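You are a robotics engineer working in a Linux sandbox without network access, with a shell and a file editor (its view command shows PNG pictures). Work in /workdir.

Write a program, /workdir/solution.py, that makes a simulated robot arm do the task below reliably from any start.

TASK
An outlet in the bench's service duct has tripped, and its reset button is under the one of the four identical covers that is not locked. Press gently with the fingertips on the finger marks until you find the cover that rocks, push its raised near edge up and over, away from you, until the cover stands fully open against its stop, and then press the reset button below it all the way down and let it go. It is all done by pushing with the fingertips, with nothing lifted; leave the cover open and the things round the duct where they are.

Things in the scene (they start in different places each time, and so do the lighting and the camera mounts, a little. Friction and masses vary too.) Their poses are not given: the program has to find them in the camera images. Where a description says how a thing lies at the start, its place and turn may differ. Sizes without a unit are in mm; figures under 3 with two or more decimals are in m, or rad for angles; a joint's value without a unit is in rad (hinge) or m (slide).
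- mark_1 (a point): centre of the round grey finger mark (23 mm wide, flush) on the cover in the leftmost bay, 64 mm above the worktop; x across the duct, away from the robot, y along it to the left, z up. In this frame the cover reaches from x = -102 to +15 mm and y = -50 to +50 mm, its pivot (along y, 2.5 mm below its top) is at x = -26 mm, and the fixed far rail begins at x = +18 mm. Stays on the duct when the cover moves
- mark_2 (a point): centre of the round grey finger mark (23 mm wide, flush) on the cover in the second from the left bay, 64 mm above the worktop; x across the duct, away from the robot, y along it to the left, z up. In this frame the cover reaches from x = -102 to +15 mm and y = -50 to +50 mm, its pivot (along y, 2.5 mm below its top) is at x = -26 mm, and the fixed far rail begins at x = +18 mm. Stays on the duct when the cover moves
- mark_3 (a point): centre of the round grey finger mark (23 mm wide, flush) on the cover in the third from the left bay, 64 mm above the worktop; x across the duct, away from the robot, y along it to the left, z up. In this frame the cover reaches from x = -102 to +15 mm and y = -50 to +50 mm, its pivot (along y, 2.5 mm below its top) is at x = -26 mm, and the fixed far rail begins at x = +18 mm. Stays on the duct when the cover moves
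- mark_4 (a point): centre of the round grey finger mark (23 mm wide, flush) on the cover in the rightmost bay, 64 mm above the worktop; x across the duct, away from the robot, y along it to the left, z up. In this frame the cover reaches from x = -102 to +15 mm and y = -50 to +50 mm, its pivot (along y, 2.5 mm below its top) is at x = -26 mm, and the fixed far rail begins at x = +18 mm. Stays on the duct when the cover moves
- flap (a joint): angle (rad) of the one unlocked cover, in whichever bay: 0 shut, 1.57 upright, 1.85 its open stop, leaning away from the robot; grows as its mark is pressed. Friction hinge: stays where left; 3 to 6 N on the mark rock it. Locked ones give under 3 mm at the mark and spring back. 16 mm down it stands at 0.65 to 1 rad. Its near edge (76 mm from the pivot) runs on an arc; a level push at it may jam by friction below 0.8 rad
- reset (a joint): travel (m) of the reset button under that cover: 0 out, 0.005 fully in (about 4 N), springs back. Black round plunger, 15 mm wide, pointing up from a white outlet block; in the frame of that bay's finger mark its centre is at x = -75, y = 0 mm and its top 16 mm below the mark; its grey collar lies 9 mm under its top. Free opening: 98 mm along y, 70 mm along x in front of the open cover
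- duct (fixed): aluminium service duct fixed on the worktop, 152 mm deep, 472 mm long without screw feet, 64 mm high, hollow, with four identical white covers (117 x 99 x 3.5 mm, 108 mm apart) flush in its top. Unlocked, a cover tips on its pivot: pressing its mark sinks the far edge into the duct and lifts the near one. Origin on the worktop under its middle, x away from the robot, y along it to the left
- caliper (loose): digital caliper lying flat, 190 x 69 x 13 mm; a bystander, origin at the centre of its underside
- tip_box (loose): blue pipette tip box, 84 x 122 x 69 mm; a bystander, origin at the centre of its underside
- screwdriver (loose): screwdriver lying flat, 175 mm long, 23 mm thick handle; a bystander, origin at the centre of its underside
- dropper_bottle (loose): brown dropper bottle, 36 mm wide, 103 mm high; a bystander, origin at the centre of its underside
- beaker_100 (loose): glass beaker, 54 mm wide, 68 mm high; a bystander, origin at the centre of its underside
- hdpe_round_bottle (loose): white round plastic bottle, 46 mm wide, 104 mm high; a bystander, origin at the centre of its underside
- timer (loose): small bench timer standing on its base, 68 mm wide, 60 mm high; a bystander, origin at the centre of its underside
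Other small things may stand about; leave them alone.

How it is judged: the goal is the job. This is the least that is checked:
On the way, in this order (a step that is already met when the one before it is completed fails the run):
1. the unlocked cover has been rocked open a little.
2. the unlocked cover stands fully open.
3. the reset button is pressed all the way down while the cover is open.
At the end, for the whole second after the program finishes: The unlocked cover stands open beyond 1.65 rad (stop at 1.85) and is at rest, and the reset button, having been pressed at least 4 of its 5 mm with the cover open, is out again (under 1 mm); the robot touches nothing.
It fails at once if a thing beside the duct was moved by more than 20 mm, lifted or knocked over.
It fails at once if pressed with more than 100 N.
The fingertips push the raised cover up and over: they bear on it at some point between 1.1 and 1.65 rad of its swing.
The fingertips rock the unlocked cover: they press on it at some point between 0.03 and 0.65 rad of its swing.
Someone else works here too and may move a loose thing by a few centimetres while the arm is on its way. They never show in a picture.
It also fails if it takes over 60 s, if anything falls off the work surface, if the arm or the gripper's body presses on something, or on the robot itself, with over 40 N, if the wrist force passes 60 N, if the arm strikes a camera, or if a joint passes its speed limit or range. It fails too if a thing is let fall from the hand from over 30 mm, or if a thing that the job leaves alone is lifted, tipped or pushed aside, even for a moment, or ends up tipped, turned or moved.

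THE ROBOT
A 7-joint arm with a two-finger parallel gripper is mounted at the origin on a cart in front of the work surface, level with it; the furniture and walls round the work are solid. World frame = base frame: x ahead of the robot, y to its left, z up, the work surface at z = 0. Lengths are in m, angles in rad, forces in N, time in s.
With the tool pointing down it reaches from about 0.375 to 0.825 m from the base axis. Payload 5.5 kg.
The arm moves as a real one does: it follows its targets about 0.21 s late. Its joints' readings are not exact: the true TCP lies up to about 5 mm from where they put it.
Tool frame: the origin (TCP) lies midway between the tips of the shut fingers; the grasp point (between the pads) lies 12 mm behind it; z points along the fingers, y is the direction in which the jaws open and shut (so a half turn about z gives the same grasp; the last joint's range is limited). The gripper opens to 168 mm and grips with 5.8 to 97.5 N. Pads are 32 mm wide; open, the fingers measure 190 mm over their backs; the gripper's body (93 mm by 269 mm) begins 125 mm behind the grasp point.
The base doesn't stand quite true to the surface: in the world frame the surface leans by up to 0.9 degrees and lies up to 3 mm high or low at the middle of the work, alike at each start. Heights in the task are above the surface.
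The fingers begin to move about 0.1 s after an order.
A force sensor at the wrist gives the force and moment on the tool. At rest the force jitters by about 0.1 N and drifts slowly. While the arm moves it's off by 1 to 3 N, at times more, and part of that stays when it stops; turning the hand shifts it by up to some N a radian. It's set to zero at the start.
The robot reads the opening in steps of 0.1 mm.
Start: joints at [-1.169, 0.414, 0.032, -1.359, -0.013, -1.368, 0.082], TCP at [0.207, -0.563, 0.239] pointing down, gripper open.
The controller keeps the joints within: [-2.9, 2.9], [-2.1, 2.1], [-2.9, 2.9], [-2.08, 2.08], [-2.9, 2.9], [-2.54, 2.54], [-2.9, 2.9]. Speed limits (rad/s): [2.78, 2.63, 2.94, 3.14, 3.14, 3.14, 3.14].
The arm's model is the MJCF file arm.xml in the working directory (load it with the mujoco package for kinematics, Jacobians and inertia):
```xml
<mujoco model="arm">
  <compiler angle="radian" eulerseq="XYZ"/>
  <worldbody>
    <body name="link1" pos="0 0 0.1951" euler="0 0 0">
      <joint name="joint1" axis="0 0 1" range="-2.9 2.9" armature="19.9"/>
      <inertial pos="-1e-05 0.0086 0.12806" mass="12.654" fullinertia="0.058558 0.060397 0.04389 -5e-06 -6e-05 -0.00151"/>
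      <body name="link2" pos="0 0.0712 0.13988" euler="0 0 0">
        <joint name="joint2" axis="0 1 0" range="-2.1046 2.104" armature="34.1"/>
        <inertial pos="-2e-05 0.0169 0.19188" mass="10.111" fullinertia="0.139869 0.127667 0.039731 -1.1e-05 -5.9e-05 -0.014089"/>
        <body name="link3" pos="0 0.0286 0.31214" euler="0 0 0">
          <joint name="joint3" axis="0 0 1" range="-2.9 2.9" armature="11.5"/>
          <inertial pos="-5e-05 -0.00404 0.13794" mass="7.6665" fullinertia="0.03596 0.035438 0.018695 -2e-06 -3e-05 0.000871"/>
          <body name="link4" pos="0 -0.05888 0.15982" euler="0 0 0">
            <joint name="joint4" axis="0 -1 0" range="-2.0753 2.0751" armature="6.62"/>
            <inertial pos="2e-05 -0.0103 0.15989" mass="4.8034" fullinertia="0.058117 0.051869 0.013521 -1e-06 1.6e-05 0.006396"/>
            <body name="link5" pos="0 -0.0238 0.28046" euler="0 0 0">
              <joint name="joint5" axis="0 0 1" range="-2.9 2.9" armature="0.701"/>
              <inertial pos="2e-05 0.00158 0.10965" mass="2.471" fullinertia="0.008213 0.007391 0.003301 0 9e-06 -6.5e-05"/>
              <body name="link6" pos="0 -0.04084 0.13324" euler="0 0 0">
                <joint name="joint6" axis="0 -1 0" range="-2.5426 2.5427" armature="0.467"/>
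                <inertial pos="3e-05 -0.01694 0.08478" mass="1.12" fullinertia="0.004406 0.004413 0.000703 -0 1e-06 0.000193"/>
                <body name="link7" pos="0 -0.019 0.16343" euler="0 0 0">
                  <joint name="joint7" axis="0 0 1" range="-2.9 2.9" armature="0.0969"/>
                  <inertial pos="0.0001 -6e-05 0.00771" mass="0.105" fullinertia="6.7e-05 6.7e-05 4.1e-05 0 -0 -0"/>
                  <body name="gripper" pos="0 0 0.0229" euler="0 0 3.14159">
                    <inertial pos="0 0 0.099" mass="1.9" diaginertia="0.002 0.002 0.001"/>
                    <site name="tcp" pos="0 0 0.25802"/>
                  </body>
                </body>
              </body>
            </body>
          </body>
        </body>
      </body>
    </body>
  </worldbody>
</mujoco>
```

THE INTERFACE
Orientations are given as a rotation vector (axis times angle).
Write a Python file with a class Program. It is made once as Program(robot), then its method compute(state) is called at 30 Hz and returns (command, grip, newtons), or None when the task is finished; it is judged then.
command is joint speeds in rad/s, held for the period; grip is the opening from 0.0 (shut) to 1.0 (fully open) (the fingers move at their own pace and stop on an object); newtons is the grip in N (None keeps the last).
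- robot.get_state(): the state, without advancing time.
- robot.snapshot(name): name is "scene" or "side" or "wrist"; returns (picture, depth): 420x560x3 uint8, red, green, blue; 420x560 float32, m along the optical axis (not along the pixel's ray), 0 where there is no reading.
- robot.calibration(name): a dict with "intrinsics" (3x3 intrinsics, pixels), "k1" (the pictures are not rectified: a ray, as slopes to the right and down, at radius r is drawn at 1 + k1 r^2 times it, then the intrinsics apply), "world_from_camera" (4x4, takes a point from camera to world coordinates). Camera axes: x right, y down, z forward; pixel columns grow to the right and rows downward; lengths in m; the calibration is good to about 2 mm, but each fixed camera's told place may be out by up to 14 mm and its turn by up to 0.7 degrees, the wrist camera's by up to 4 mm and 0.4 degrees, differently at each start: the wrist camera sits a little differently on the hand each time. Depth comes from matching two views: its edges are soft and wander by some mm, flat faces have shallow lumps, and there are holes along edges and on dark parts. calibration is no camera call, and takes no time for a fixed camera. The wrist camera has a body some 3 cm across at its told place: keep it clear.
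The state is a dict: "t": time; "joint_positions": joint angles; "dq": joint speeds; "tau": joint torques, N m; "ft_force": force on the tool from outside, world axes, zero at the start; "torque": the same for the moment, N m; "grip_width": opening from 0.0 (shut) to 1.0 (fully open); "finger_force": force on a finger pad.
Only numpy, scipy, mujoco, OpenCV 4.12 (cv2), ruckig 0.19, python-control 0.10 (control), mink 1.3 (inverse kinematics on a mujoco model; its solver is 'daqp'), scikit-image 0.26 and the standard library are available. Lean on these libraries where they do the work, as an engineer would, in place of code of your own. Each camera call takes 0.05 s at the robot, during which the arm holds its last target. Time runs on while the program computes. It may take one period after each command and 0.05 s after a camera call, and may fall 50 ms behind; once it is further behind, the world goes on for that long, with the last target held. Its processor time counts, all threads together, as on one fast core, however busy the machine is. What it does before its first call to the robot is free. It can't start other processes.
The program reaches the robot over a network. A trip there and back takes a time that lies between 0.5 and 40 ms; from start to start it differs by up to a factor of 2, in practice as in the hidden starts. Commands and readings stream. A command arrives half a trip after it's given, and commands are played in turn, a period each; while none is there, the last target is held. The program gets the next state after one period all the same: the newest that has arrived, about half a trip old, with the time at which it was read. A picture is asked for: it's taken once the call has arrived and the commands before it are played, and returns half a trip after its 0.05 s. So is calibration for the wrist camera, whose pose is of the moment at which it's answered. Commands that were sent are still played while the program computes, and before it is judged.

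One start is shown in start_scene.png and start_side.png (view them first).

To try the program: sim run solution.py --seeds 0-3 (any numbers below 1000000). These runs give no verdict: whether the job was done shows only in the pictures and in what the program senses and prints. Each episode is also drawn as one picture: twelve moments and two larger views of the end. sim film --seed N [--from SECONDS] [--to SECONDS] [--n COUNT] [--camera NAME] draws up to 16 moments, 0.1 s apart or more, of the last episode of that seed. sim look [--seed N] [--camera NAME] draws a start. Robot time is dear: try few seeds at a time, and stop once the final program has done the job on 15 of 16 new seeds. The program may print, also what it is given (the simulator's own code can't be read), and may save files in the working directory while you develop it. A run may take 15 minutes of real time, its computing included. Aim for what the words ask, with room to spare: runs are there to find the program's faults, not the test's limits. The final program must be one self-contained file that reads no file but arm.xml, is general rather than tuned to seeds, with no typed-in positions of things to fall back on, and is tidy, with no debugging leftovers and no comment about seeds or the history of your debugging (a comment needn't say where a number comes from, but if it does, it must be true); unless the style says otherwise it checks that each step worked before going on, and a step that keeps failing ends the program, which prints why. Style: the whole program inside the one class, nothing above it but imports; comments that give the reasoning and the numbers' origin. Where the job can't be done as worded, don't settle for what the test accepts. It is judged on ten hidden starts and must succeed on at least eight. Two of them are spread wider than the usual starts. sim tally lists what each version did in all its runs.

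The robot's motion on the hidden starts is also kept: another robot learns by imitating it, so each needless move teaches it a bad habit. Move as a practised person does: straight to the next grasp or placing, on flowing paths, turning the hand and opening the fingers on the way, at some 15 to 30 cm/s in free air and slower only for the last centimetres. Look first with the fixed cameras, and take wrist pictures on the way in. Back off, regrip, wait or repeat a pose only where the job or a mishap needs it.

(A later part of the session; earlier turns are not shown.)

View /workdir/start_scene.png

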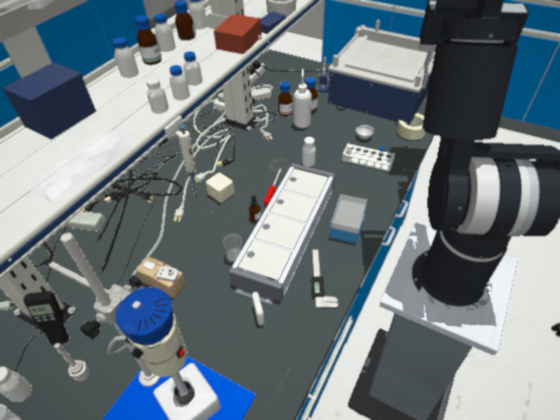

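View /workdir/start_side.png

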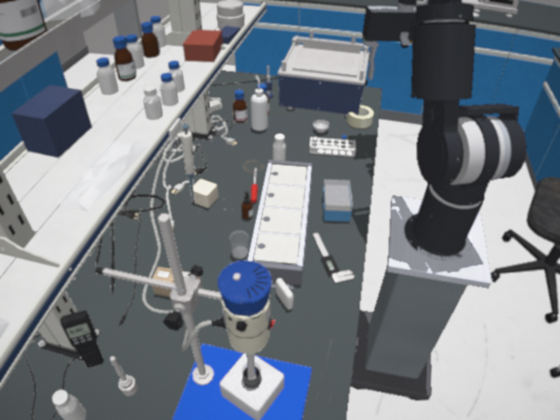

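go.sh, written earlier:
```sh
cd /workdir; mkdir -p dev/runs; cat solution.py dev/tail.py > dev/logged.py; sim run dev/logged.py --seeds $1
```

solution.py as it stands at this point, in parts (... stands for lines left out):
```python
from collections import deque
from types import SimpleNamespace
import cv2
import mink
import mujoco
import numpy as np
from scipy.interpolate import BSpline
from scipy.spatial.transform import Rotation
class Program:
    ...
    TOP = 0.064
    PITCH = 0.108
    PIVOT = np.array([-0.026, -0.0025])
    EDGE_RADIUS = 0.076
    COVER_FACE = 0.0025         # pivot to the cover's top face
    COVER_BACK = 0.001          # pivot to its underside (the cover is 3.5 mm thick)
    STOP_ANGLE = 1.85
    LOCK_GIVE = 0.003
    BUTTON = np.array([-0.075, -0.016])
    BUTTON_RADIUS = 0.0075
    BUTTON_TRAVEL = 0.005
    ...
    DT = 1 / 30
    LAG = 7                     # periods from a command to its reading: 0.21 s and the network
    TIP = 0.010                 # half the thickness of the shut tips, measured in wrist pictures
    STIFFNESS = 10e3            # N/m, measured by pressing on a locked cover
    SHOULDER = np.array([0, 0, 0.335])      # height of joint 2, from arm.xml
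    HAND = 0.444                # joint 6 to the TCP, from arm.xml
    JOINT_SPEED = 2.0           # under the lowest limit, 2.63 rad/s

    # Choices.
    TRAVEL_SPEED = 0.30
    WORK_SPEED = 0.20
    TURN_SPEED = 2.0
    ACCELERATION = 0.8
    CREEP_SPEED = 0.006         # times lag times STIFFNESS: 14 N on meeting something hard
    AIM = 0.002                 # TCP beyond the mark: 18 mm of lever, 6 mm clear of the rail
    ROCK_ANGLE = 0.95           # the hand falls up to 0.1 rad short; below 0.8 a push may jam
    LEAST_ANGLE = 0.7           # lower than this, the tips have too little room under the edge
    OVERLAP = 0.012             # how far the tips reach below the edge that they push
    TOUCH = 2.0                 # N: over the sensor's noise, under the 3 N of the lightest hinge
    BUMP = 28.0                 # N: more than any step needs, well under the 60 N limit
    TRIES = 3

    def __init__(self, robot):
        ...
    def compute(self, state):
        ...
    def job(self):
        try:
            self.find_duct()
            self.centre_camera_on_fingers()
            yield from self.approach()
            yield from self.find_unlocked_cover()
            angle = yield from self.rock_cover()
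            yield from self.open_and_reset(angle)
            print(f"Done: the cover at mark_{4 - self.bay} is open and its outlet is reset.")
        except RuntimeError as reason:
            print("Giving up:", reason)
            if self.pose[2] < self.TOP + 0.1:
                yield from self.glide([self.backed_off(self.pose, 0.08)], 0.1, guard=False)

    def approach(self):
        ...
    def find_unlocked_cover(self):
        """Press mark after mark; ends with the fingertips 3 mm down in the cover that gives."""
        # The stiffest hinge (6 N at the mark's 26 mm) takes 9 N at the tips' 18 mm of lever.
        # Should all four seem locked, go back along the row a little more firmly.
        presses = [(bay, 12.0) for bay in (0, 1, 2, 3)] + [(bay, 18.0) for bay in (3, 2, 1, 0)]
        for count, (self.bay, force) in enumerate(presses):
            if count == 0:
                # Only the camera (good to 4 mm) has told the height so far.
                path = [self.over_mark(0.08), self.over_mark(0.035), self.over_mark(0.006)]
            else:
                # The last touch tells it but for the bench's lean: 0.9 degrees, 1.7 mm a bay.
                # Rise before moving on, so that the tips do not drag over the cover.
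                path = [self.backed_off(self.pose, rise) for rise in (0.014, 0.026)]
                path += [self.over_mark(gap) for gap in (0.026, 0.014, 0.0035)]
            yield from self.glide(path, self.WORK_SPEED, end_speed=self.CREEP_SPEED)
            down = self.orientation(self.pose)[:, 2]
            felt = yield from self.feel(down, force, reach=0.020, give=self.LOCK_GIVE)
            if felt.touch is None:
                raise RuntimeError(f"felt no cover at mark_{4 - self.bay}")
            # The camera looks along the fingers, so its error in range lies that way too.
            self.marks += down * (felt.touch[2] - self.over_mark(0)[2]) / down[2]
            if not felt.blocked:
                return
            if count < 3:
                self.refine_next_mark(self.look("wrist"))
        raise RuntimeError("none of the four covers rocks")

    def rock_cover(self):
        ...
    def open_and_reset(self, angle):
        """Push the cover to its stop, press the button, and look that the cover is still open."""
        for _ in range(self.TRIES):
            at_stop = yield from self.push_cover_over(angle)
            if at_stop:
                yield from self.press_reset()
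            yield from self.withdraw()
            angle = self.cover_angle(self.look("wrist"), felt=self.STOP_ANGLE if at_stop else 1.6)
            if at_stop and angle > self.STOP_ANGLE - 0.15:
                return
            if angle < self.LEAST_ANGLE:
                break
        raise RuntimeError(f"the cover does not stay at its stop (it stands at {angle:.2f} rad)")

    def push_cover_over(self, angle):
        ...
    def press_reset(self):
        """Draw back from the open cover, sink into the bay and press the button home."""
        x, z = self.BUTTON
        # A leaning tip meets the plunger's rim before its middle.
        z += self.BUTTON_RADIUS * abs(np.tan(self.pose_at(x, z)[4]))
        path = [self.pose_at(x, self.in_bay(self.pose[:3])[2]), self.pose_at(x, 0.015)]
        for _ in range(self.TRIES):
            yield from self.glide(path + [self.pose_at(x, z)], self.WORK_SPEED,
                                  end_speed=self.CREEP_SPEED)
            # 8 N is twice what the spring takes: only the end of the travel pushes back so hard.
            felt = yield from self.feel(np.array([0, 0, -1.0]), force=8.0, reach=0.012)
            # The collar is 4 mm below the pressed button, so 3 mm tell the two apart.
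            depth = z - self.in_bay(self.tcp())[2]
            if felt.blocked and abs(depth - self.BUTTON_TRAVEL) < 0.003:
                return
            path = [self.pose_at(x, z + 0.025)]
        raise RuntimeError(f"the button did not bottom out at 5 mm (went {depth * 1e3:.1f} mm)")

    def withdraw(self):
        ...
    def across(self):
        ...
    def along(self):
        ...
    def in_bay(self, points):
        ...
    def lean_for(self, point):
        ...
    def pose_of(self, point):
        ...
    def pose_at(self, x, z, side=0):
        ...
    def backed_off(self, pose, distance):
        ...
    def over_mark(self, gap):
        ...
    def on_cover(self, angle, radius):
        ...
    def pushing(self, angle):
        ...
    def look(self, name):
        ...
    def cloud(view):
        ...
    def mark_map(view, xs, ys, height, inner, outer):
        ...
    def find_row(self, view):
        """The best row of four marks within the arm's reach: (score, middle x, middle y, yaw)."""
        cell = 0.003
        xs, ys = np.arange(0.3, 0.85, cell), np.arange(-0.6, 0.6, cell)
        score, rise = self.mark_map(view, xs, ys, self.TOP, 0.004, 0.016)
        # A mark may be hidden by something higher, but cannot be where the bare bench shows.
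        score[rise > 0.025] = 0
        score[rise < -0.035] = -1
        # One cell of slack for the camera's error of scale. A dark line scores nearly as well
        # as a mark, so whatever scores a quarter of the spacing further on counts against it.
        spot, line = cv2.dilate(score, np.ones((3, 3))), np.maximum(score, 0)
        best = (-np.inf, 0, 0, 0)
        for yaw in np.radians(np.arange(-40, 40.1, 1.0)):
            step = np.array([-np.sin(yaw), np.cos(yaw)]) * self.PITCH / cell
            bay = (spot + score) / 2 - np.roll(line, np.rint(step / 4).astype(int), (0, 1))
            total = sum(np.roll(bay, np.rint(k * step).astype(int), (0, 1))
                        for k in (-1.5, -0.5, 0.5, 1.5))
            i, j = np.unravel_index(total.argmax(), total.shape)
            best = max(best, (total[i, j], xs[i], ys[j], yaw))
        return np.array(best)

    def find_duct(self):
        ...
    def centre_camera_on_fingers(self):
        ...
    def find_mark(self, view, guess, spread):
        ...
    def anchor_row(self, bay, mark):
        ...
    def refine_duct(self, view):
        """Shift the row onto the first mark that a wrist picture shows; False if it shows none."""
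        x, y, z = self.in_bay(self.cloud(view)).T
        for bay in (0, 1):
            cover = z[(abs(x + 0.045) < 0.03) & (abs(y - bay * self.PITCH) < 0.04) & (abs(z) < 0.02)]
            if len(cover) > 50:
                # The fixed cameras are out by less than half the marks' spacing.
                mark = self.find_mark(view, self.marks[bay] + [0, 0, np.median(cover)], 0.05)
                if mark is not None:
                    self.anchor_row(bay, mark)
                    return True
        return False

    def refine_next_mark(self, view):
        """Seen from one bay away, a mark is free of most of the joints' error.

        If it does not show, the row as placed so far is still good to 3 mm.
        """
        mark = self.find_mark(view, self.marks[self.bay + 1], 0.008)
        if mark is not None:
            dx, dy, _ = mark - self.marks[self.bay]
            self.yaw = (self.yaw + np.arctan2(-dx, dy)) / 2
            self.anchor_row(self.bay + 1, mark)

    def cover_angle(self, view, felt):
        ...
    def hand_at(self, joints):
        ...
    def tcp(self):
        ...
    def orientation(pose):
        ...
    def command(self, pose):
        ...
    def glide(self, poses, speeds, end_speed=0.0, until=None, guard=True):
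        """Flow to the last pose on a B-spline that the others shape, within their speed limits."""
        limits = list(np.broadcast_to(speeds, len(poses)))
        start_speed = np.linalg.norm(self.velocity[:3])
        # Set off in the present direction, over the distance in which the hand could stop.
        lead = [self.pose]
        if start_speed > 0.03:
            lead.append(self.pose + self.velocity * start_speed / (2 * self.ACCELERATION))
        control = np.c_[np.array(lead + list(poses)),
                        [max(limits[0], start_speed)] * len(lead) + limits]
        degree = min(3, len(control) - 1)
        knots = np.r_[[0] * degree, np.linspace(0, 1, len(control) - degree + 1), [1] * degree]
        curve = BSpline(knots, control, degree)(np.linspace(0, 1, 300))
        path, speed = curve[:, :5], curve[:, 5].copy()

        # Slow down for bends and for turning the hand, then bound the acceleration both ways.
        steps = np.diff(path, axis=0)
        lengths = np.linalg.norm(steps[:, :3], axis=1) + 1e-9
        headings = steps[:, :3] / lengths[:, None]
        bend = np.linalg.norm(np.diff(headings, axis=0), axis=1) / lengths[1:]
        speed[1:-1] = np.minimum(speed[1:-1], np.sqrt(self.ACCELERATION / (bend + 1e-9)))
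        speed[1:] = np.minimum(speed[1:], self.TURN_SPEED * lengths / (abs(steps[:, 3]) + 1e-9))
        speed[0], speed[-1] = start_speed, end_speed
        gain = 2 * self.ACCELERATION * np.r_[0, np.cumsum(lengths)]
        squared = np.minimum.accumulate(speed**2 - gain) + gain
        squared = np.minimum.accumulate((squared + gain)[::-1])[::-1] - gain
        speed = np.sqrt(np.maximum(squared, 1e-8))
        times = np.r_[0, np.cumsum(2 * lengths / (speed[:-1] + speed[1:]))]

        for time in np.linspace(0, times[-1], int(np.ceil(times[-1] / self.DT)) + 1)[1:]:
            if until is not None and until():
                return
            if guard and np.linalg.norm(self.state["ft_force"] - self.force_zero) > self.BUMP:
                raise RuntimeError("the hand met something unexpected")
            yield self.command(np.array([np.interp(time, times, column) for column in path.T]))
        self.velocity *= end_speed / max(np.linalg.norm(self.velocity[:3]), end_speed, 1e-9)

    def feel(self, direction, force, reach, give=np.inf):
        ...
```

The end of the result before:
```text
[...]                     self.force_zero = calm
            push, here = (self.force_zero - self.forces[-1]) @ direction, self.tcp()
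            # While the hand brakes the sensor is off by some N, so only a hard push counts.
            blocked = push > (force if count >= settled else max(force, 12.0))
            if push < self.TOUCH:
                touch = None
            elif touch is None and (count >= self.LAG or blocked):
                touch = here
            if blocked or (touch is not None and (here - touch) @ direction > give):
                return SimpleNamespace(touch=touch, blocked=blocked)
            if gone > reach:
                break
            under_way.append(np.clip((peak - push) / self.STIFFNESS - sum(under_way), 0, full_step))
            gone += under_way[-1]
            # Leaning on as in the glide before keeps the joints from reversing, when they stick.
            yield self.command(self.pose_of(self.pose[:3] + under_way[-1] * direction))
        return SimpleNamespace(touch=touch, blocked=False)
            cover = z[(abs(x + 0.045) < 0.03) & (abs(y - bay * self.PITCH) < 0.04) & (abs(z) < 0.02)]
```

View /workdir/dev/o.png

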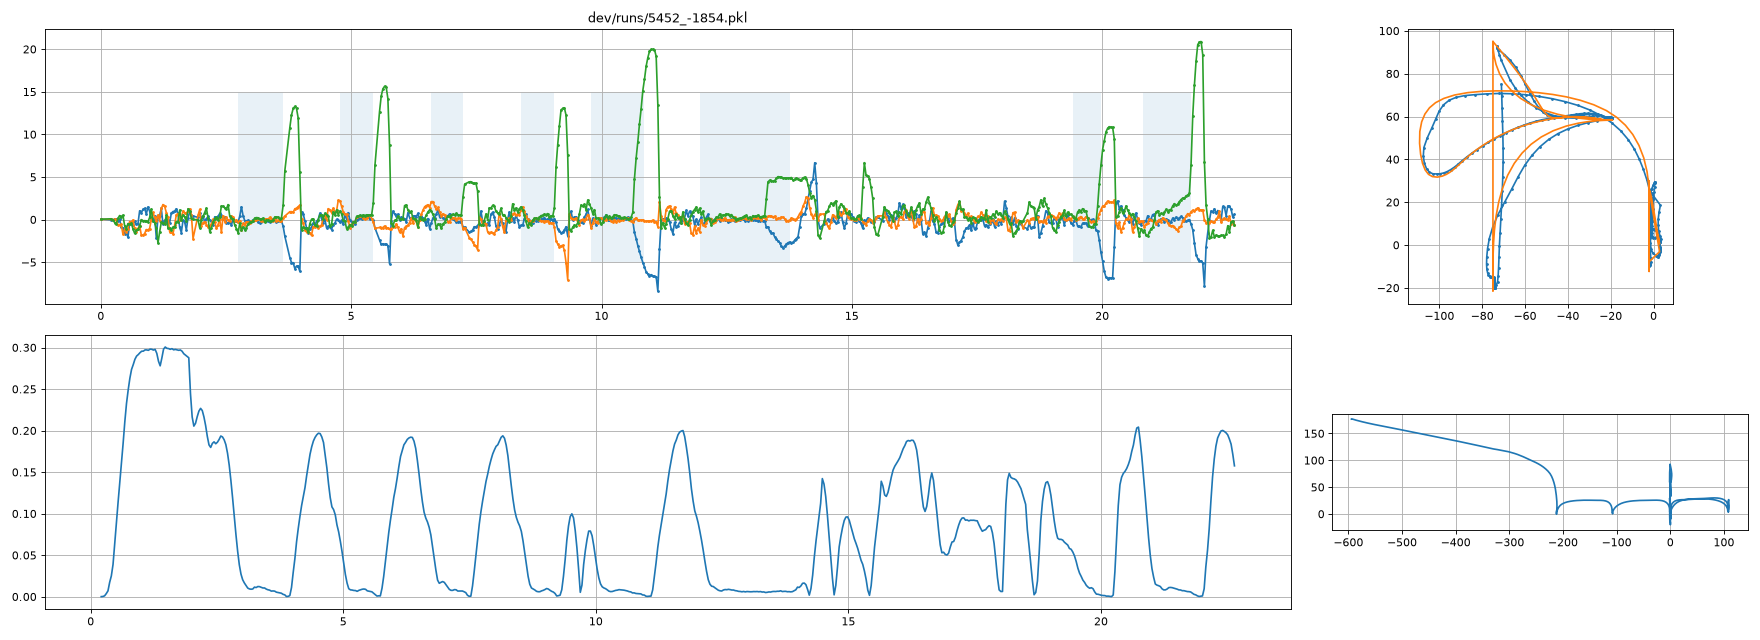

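```bash
cd /workdir; python - <<'E'
exec(open('dev/ed.py').read())
rep("""            yield from self.open_and_reset(angle)
            print(f"Done: the cover at mark_{4 - self.bay} is open and its outlet is reset.")
""","""            angle = yield from self.open_and_reset(angle)
            print(f"Done: reset pressed under mark_{4 - self.bay}, cover open at {angle:.2f} rad.")
""")
rep("""angle > self.STOP_ANGLE - 0.15:
                return
""","""angle > self.STOP_ANGLE - 0.15:
                return angle
""")
rep('''"""Push the cover to its stop, press the button, and look that the cover is still open."""''','''"""Push the cover to its stop, press the button, and return the cover's angle after it."""''')
rep("""        for count, (self.bay, force) in enumerate(presses):
""","""        for count, (bay, force) in enumerate(presses):
            self.bay = bay
""")
rep("(0.026, 0.014, 0.0035)","(0.026, 0.014, 0.004)")
rep("the hand falls up to 0.1 rad short; below","the cover ends some 0.1 rad short; below")
rep("the cover ends some 0.1 rad short; below 0.8 a push may jam","may end some 0.1 rad short; below 0.8 a push may jam")
rep("is still good to 3 mm.","is still good to a few mm.")
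rep("""        for bay in (0, 1):
            cover = z[(abs(x + 0.045) < 0.03) & (abs(y - bay * self.PITCH) < 0.04) & (abs(z) < 0.02)]
""","""        on_covers = (abs(x + 0.045) < 0.03) & (abs(z) < 0.02)
        for bay in (0, 1):
            cover = z[on_covers & (abs(y - bay * self.PITCH) < 0.04)]
""")
rep("""        # One cell of slack for""","""        # Allow a cell of slack for""")
rep("""    TRAVEL_SPEED = 0.30
    WORK_SPEED = 0.20
    TURN_SPEED = 2.0
    ACCELERATION = 0.8
""","""    TRAVEL_SPEED = 0.30         # a practised hand's pace in free air
    WORK_SPEED = 0.20           # the same for short moves over the duct
    TURN_SPEED = 2.0            # rad/s about the vertical
    ACCELERATION = 0.8          # the 1.9 kg hand's inertia then shows as 1.5 N at most
""")
rep("""            # The collar is 4 mm below the pressed button, so 3 mm tell the two apart.
""","""            # The collar lies 4 mm below the pressed button: a 3 mm window tells the two apart.
""")
rep("""        self.velocity *= end_speed""","""        # The last period's mean speed is above the speed at its end, which the next move takes up.
        self.velocity *= end_speed""")
save()
E
awk 'length>100' solution.py; sed -n 255,305p solution.py; sim run solution.py --seeds 100-107
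```

```text
        ahead, up = reach @ self.across(), reach[2]
        sine = (reach @ reach + self.HAND**2 - 0.505**2) / (2 * self.HAND * np.hypot(ahead, up))
        return np.clip(np.arcsin(np.clip(sine, -1, 1)) + np.arctan2(up, ahead), -0.4, 0.46)

    def pose_of(self, point):
        return np.r_[point, self.yaw, self.lean_for(point)]

    def pose_at(self, x, z, side=0):
        """The pose with the tips' middle, near corner (side -1) or far corner (+1) at (x, z)."""
        pose = self.pose_of(self.marks[self.bay] + x * self.across() + [0, 0, z])
        return self.pose_of(pose[:3] - side * self.TIP * self.orientation(pose)[:, 1])

    def backed_off(self, pose, distance):
        """The pose drawn back along the fingers."""
        return self.pose_of(pose[:3] - distance * self.orientation(pose)[:, 2])

    def over_mark(self, gap):
        """The pose from which the tips' lowest corner meets the mark after this much travel."""
        lean = self.pose_at(0, 0)[4]
        return self.backed_off(self.pose_at(self.AIM, self.TIP * abs(np.sin(lean))), gap)

    def on_cover(self, angle, radius):
        """(x, z) of the underside of the cover's near part, this far out from the pivot."""
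        cos, sin = np.cos(angle), np.sin(angle)
        return self.PIVOT + radius * np.array([-cos, sin]) - self.COVER_BACK * np.array([sin, cos])

    def pushing(self, angle):
        """The pose in which the fingertips bear on the cover standing at this angle."""
        edge = self.pose_at(*self.on_cover(angle, self.EDGE_RADIUS), side=1)
        if angle + edge[4] < np.pi / 2:     # flatter than the fingers: its edge meets their back
            return self.backed_off(edge, -self.OVERLAP)
        return self.pose_at(*self.on_cover(angle, self.EDGE_RADIUS - self.OVERLAP), side=1)

    # ---------------------------------------------------------------- seeing

    def look(self, name):
        """A picture with its camera's model and pose."""
        before = self.robot.get_state()
        picture, depth = self.robot.snapshot(name)
        after = self.robot.get_state()
        if name == "wrist":
            # The arm may be moving. Marks seen in flight and at rest agree best if the picture
            # is taken to be 58 ms older than the state that follows it.
            share = 0.058 / (after["t"] - before["t"])
            joints = (1 - share) * after["joint_positions"] + share * before["joint_positions"]
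            camera, pose = self.wrist, self.hand_at(joints) @ self.mount
        else:
            camera = self.robot.calibration(name)
            pose = camera["world_from_camera"]
        # In log brightness a mark has the same contrast in light and in shadow.
        grey = np.log(cv2.cvtColor(picture, cv2.COLOR_RGB2GRAY).astype(np.float32) + 5)
seed 100: ran (16.61 s)
  peaks (forces smoothed over 0.04 s; joint_speed as a share of its limit): {'wrist_N': 17.96, 'joint_speed': 0.37}
  printed:
    Done: reset pressed under mark_2, cover open at 1.84 rad.
seed 101: ran (16.74 s)
  peaks (forces smoothed over 0.04 s; joint_speed as a share of its limit): {'wrist_N': 19.1, 'joint_speed': 0.35}
  printed:
    Done: reset pressed under mark_2, cover open at 1.88 rad.
seed 102: ran (17.98 s)
  peaks (forces smoothed over 0.04 s; joint_speed as a share of its limit): {'wrist_N': 19.26, 'joint_speed': 0.34}
  printed:
    Done: reset pressed under mark_1, cover open at 1.94 rad.
seed 103: ran (18.28 s)
  peaks (forces smoothed over 0.04 s; joint_speed as a share of its limit): {'wrist_N': 18.52, 'joint_speed': 0.43}
  printed:
    Done: reset pressed under mark_1, cover open at 1.87 rad.
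seed 104: ran (13.48 s)
  peaks (forces smoothed over 0.04 s; joint_speed as a share of its limit): {'wrist_N': 17.83, 'joint_speed': 0.33}
  printed:
    Done: reset pressed under mark_4, cover open at 1.88 rad.
seed 105: ran (13.53 s)
  peaks (forces smoothed over 0.04 s; joint_speed as a share of its limit): {'wrist_N': 17.23, 'joint_speed': 0.39}
  printed:
    Done: reset pressed under mark_4, cover open at 1.88 rad.
seed 106: ran (18.49 s)
  peaks (forces smoothed over 0.04 s; joint_speed as a share of its limit): {'wrist_N': 17.12, 'joint_speed': 0.44}
  printed:
    Done: reset pressed under mark_1, cover open at 1.85 rad.
seed 107: ran (16.44 s)
  peaks (forces smoothed over 0.04 s; joint_speed as a share of its limit): {'wrist_N': 21.53, 'joint_speed': 0.6}
  printed:
    Done: reset pressed under mark_2, cover open at 1.87 rad.
seed 100 drawn, picture: /workdir/pics/film_23_100.png
seed 101 drawn, picture: /workdir/pics/film_23_101.png
seed 102 drawn, picture: /workdir/pics/film_23_102.png
seed 103 drawn, picture: /workdir/pics/film_23_103.png
seed 104 drawn, picture: /workdir/pics/film_23_104.png
seed 105 drawn, picture: /workdir/pics/film_23_105.png
seed 106 drawn, picture: /workdir/pics/film_23_106.png
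seed 107 drawn, picture: /workdir/pics/film_23_107.png
8 run
```

```bash
cd /workdir; bash dev/go.sh 102; sim run solution.py --seeds 108-115; python - <<'E'
import cv2,glob,numpy as np,os
ims=[]
for s in range(100,116):
    f=sorted(glob.glob(f'pics/film_*_{s}.png'),key=os.path.getmtime)[0];im=cv2.imread(f)
    a=np.hstack([im[675:1000,130:480],im[760:1085,760:1010]]);cv2.putText(a,str(s),(5,25),0,.8,(0,255,255),2);ims.append(a)
cv2.imwrite('dev/o.png',np.vstack([np.hstack(ims[i:i+4]) for i in range(0,16,4)]))
E
sim tally
```

View /workdir/dev/o.png

```text
seed 102: ran (17.98 s)
  peaks (forces smoothed over 0.04 s; joint_speed as a share of its limit): {'wrist_N': 19.26, 'joint_speed': 0.34}
  printed:
    Done: reset pressed under mark_1, cover open at 1.94 rad.
    dev/runs/5260_-509.pkl
    0.01 row [3.7544 0.519  0.12   0.0175]
    0.01 row [3.8099 0.528  0.084  0.0175]
    0.01 cam 0.6
    2.11 mark [2.3 8.  0. ] [ 0.5264 -0.0601  0.0556] score 0.93 dt 0.058
    3.63 feel True touch [ 2.4 -0.2  6.7] end [ 2.4 -0.2  6.1] lean 0.13 zero [ 0.2  0.  -0.2] exp z 1.2
    3.63 mark [-1.5  2.   0. ] [0.5261 0.0559 0.0611] score 0.90 dt 0.058
    5.56 feel True touch [ 2.2 -0.3  2.9] end [ 2.3 -0.2  2.4] lean 0.12 zero [ 0.1  0.2 -0.3] exp z 1.2
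    5.56 mark [-0.2 -0.8  0. ] [0.5217 0.1658 0.0628] score 0.93 dt 0.067
    7.53 feel True touch [ 2.5 -0.1  3.3] end [ 2.6 -0.1  2.7] lean 0.17 zero [-0.   0.1 -0.3] exp z 1.7
    7.53 mark [0.5 0.  0. ] [0.5186 0.273  0.0644] score 0.90 dt 0.067
    9.96 feel False touch [2.2 0.7 4.2] end [2.6 0.7 1.2] lean 0.28 zero [-0.   0.1 -0. ] exp z 2.8
    10.72 angle 0.988 n 213 [1.02 1.06]
    13.69 feel True touch [-17.9   0.2  57.5] end [-17.8   0.2  57.5] lean 0.30 zero [-0.4  0.6  0.1] exp [-18.8  -0.   56.2]
    15.76 feel True touch [-74.3   0.7 -17.2] end [-74.2   0.7 -20.6] lean 0.10 zero [ 0.   0.2 -0. ] 
    16.62 angle 1.940 n 132 [1.85 1.96]
seed 102 drawn, picture: /workdir/pics/film_24_102.png
1 run
seed 108: ran (14.01 s)
  peaks (forces smoothed over 0.04 s; joint_speed as a share of its limit): {'wrist_N': 19.56, 'joint_speed': 0.53}
  printed:
    Done: reset pressed under mark_3, cover open at 1.86 rad.
seed 109: ran (16.78 s)
  peaks (forces smoothed over 0.04 s; joint_speed as a share of its limit): {'wrist_N': 18.24, 'joint_speed': 0.33}
  printed:
    Done: reset pressed under mark_2, cover open at 1.86 rad.
seed 110: ran (16.92 s)
  peaks (forces smoothed over 0.04 s; joint_speed as a share of its limit): {'wrist_N': 18.42, 'joint_speed': 0.33}
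  printed:
    Done: reset pressed under mark_2, cover open at 1.85 rad.
seed 111: ran (14.92 s)
  peaks (forces smoothed over 0.04 s; joint_speed as a share of its limit): {'wrist_N': 20.38, 'joint_speed': 0.38}
  printed:
    Done: reset pressed under mark_3, cover open at 1.84 rad.
seed 112: ran (14.63 s)
  peaks (forces smoothed over 0.04 s; joint_speed as a share of its limit): {'wrist_N': 18.34, 'joint_speed': 0.35}
  printed:
    Done: reset pressed under mark_3, cover open at 1.84 rad.
seed 113: ran (18.68 s)
  peaks (forces smoothed over 0.04 s; joint_speed as a share of its limit): {'wrist_N': 20.23, 'joint_speed': 0.38}
  printed:
    Done: reset pressed under mark_1, cover open at 1.86 rad.
seed 114: ran (18.1 s)
  peaks (forces smoothed over 0.04 s; joint_speed as a share of its limit): {'wrist_N': 16.83, 'joint_speed': 0.43}
  printed:
    Done: reset pressed under mark_1, cover open at 1.89 rad.
seed 115: ran (12.72 s)
  peaks (forces smoothed over 0.04 s; joint_speed as a share of its limit): {'wrist_N': 18.87, 'joint_speed': 0.45}
  printed:
    Done: reset pressed under mark_4, cover open at 1.91 rad.
seed 108 drawn, picture: /workdir/pics/film_32_108.png
seed 109 drawn, picture: /workdir/pics/film_32_109.png
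seed 110 drawn, picture: /workdir/pics/film_32_110.png
seed 111 drawn, picture: /workdir/pics/film_32_111.png
seed 112 drawn, picture: /workdir/pics/film_32_112.png
seed 113 drawn, picture: /workdir/pics/film_32_113.png
seed 114 drawn, picture: /workdir/pics/film_32_114.png
seed 115 drawn, picture: /workdir/pics/film_32_115.png
8 run
version 1, dev/grab.py: 4 runs, on seeds 0-3; peak wrist force 0 N, highest fall 0 mm, largest shift of a thing to be left alone 0 mm
version 2, dev/exp1.py: 1 runs, on seeds 5; peak wrist force 42 N, highest fall 0 mm, largest shift of a thing to be left alone 2 mm
version 3, dev/logged.py: 1 runs, on seeds 5; peak wrist force 46 N, highest fall 0 mm, largest shift of a thing to be left alone 0 mm
version 4, dev/logged.py: 2 runs, on seeds 5-6; peak wrist force 20 N, highest fall 0 mm, largest shift of a thing to be left alone 0 mm
version 5, dev/logged.py: 6 runs, on seeds 7-12; peak wrist force 18 N, highest fall 0 mm, largest shift of a thing to be left alone 0 mm
version 6, dev/m.py: 1 runs, on seeds 11; peak wrist force 22 N, highest fall 0 mm, largest shift of a thing to be left alone 0 mm
version 7, solution.py as it stands: 16 runs, on seeds 100-115; peak wrist force 22 N, highest fall 0 mm, largest shift of a thing to be left alone 0 mm
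version 8, dev/logged.py: 1 runs, on seeds 102; peak wrist force 19 N, highest fall 0 mm, largest shift of a thing to be left alone 0 mm
```

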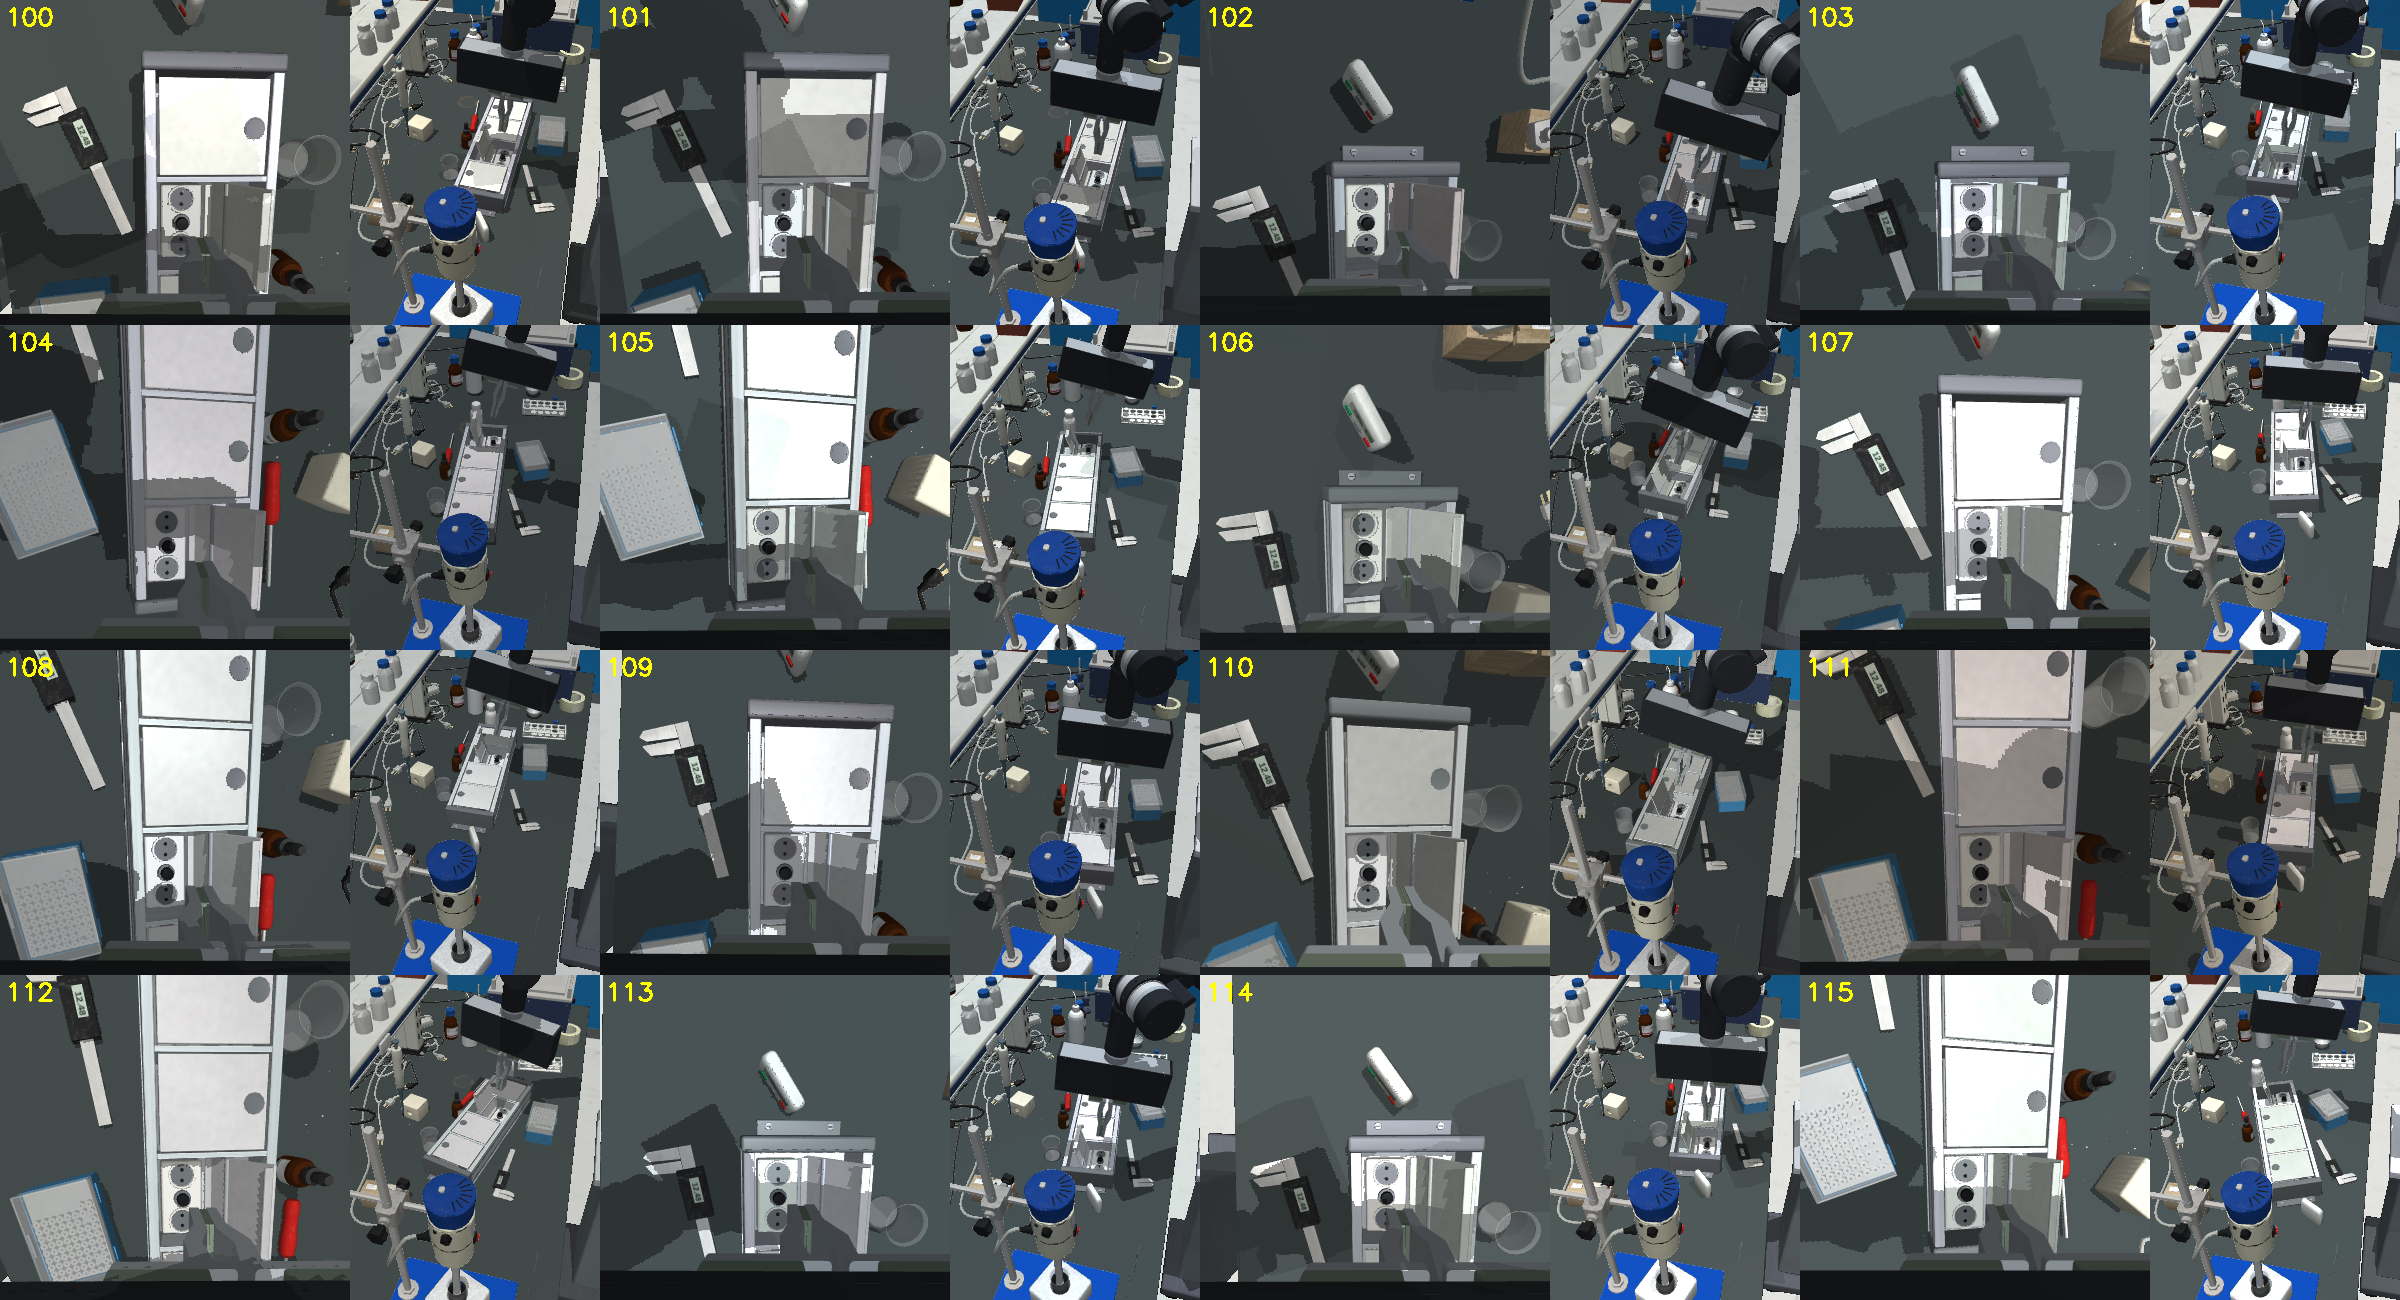

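```bash
cd /workdir; python - <<'E'
exec(open('dev/ed.py').read())
rep("""                # Only the camera (good to 4 mm) has told the height so far.
                path = [self.over_mark(0.08), self.over_mark(0.035), self.over_mark(0.006)]
""","""                # Only the camera has told the height so far: its mount and its depth together
                # may put the duct some 6 mm too low.
                path = [self.over_mark(gap) for gap in (0.08, 0.035, 0.009)]
""")
save()
E
sim run solution.py --seeds 200-207 | grep -v drawn
```

```text
seed 200: ran (16.93 s)
  peaks (forces smoothed over 0.04 s; joint_speed as a share of its limit): {'wrist_N': 17.87, 'joint_speed': 0.34}
  printed:
    Done: reset pressed under mark_2, cover open at 1.88 rad.
seed 201: ran (15.03 s)
  peaks (forces smoothed over 0.04 s; joint_speed as a share of its limit): {'wrist_N': 16.91, 'joint_speed': 0.3}
  printed:
    Done: reset pressed under mark_3, cover open at 1.88 rad.
seed 202: ran (19.05 s)
  peaks (forces smoothed over 0.04 s; joint_speed as a share of its limit): {'wrist_N': 19.16, 'joint_speed': 0.4}
  printed:
    Done: reset pressed under mark_1, cover open at 1.88 rad.
seed 203: ran (12.56 s)
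  peaks (forces smoothed over 0.04 s; joint_speed as a share of its limit): {'wrist_N': 20.27, 'joint_speed': 0.32}
  printed:
    Done: reset pressed under mark_4, cover open at 1.89 rad.
seed 204: ran (16.97 s)
  peaks (forces smoothed over 0.04 s; joint_speed as a share of its limit): {'wrist_N': 18.47, 'joint_speed': 0.32}
  printed:
    Done: reset pressed under mark_2, cover open at 1.88 rad.
seed 205: ran (15.33 s)
  peaks (forces smoothed over 0.04 s; joint_speed as a share of its limit): {'wrist_N': 18.99, 'joint_speed': 0.47}
  printed:
    Done: reset pressed under mark_3, cover open at 1.82 rad.
seed 206: ran (18.8 s)
  peaks (forces smoothed over 0.04 s; joint_speed as a share of its limit): {'wrist_N': 17.17, 'joint_speed': 0.51}
  printed:
    Done: reset pressed under mark_1, cover open at 1.89 rad.
seed 207: ran (16.88 s)
  peaks (forces smoothed over 0.04 s; joint_speed as a share of its limit): {'wrist_N': 19.2, 'joint_speed': 0.38}
  printed:
    Done: reset pressed under mark_2, cover open at 1.87 rad.
8 run
```

```bash
cd /workdir; sim run solution.py --seeds 208-215 | grep -v drawn; python - <<'E'
import cv2,glob,numpy as np,os
ims=[]
for s in range(200,216):
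    f=sorted(glob.glob(f'pics/film_*_{s}.png'),key=os.path.getmtime)[0];im=cv2.imread(f)
    a=np.hstack([im[675:1000,130:480],im[760:1085,760:1010]]);cv2.putText(a,str(s),(5,25),0,.8,(0,255,255),2);ims.append(a)
cv2.imwrite('dev/o.png',np.vstack([np.hstack(ims[i:i+4]) for i in range(0,16,4)]))
E
sim tally | tail -3; grep -n -i "seed\|debug\|pickle\|open(" solution.py
```

View /workdir/dev/o.png

```text
seed 208: ran (19.71 s)
  peaks (forces smoothed over 0.04 s; joint_speed as a share of its limit): {'wrist_N': 16.44, 'joint_speed': 0.3}
  printed:
    Done: reset pressed under mark_1, cover open at 1.85 rad.
seed 209: ran (13.75 s)
  peaks (forces smoothed over 0.04 s; joint_speed as a share of its limit): {'wrist_N': 20.47, 'joint_speed': 0.33}
  printed:
    Done: reset pressed under mark_4, cover open at 1.85 rad.
seed 210: ran (17.44 s)
  peaks (forces smoothed over 0.04 s; joint_speed as a share of its limit): {'wrist_N': 20.19, 'joint_speed': 0.32}
  printed:
    Done: reset pressed under mark_2, cover open at 1.88 rad.
seed 211: ran (15.01 s)
  peaks (forces smoothed over 0.04 s; joint_speed as a share of its limit): {'wrist_N': 19.7, 'joint_speed': 0.5}
  printed:
    Done: reset pressed under mark_3, cover open at 1.84 rad.
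seed 212: ran (19.24 s)
  peaks (forces smoothed over 0.04 s; joint_speed as a share of its limit): {'wrist_N': 17.55, 'joint_speed': 0.34}
  printed:
    Done: reset pressed under mark_1, cover open at 1.84 rad.
seed 213: ran (14.86 s)
  peaks (forces smoothed over 0.04 s; joint_speed as a share of its limit): {'wrist_N': 18.59, 'joint_speed': 0.53}
  printed:
    Done: reset pressed under mark_3, cover open at 1.83 rad.
seed 214: ran (18.81 s)
  peaks (forces smoothed over 0.04 s; joint_speed as a share of its limit): {'wrist_N': 17.09, 'joint_speed': 0.5}
  printed:
    Done: reset pressed under mark_1, cover open at 1.85 rad.
seed 215: ran (16.77 s)
  peaks (forces smoothed over 0.04 s; joint_speed as a share of its limit): {'wrist_N': 19.86, 'joint_speed': 0.6}
  printed:
    Done: reset pressed under mark_2, cover open at 1.88 rad.
8 run
version 7, solution.py: 16 runs, on seeds 100-115; peak wrist force 22 N, highest fall 0 mm, largest shift of a thing to be left alone 0 mm
version 8, dev/logged.py: 1 runs, on seeds 102; peak wrist force 19 N, highest fall 0 mm, largest shift of a thing to be left alone 0 mm
version 9, solution.py as it stands: 16 runs, on seeds 200-215; peak wrist force 20 N, highest fall 0 mm, largest shift of a thing to be left alone 0 mm
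```

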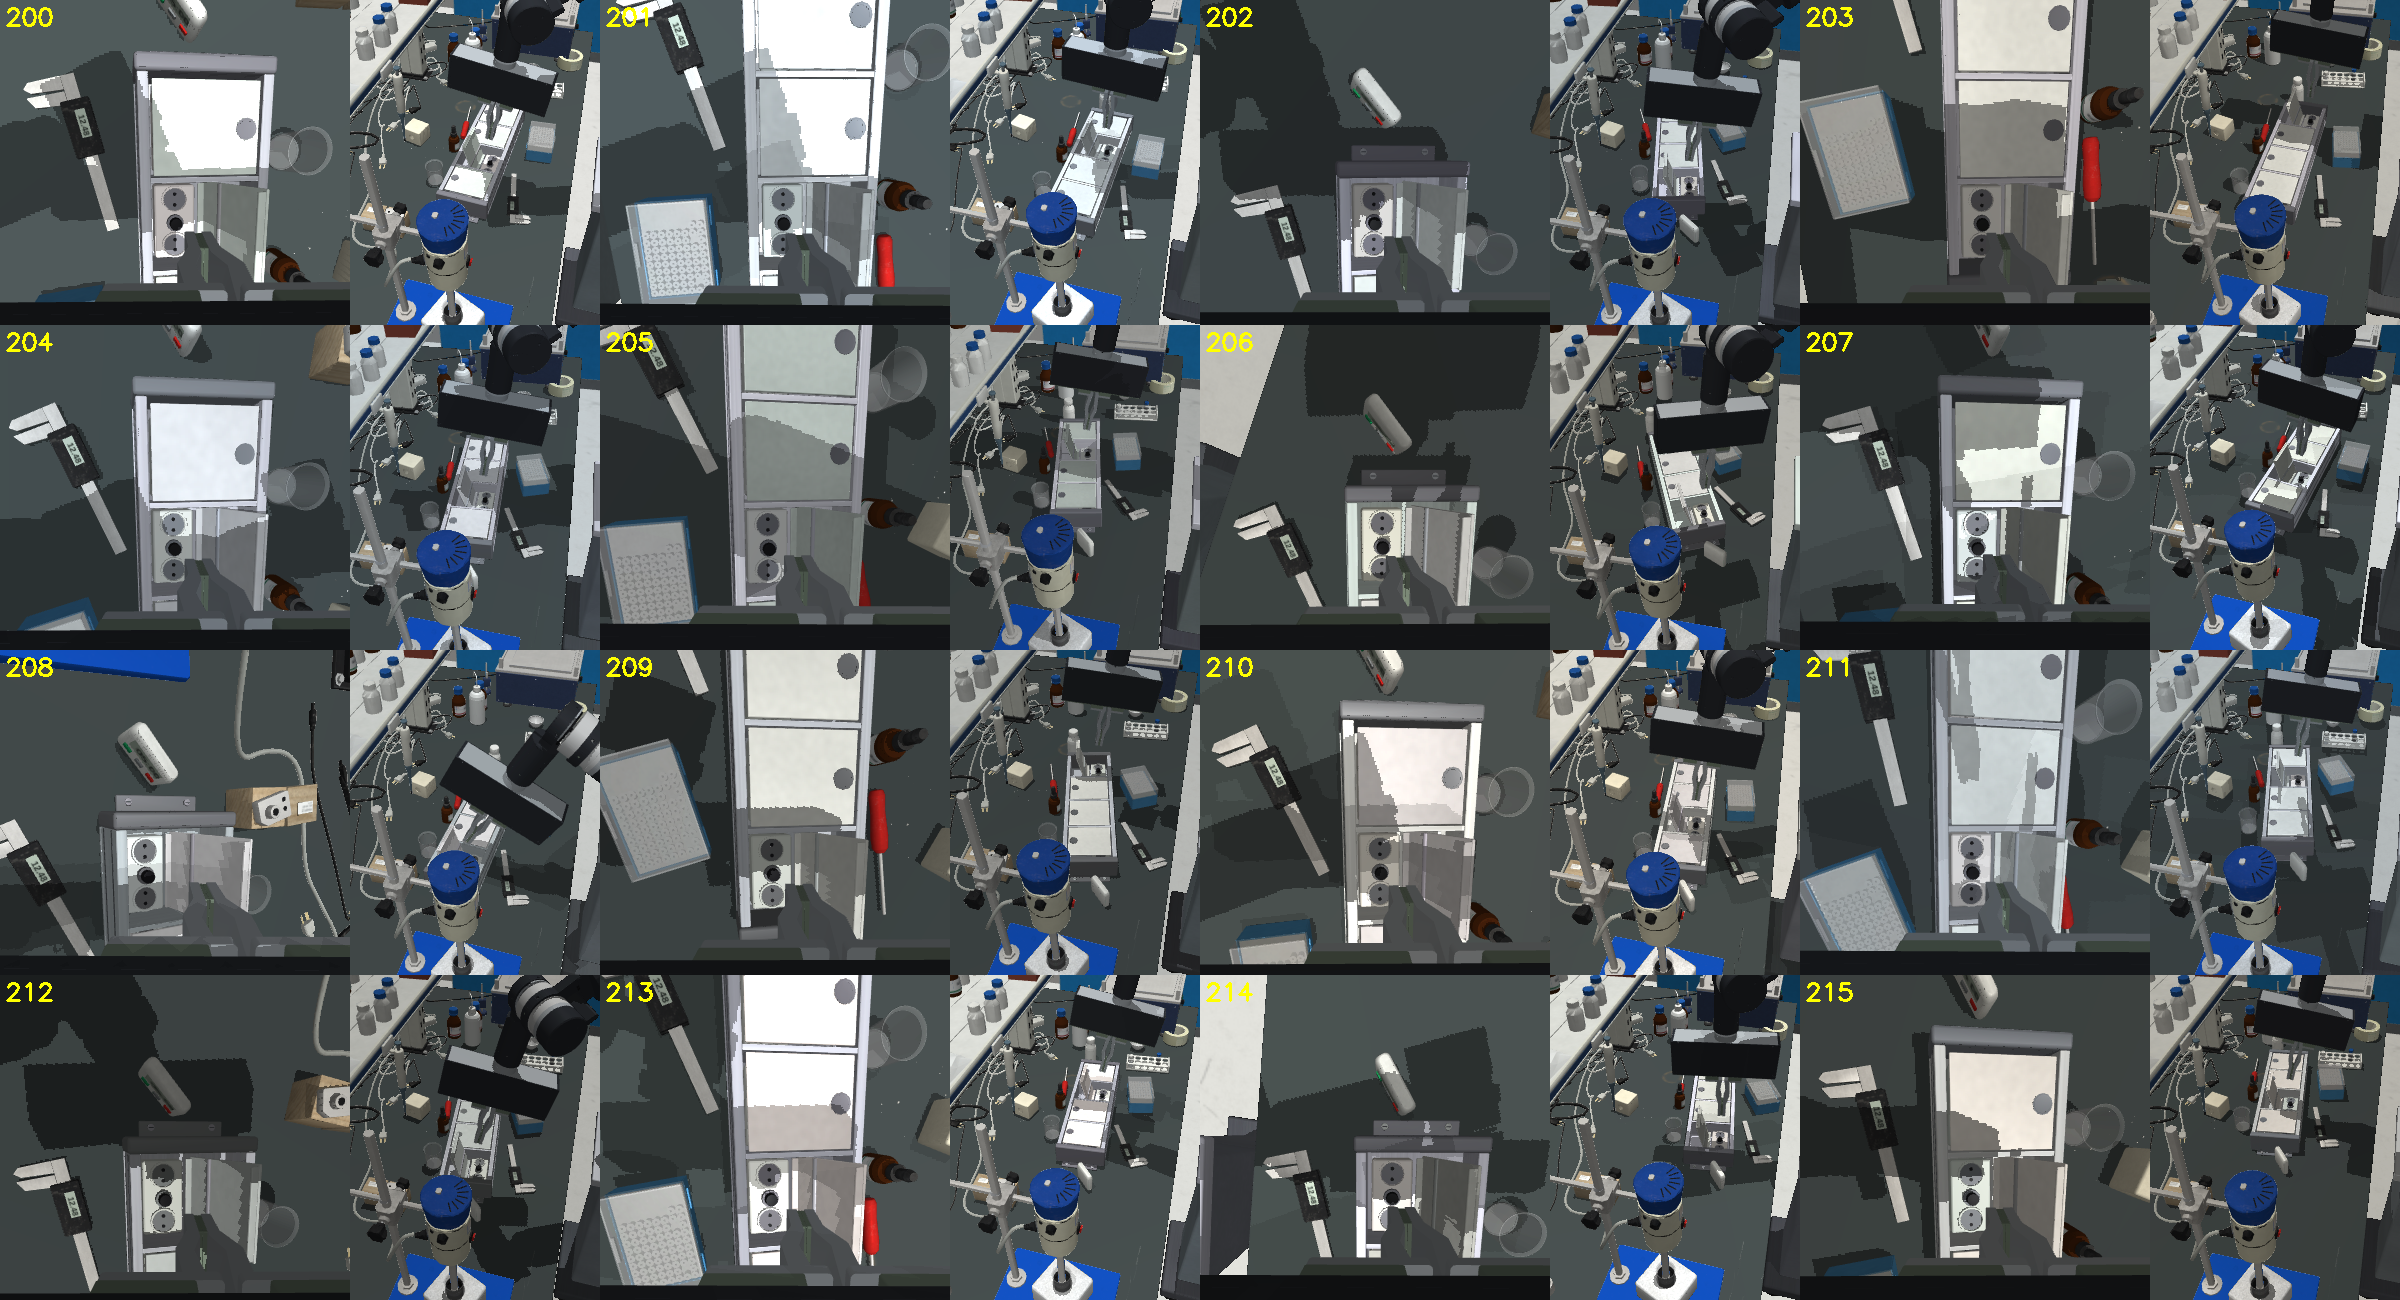

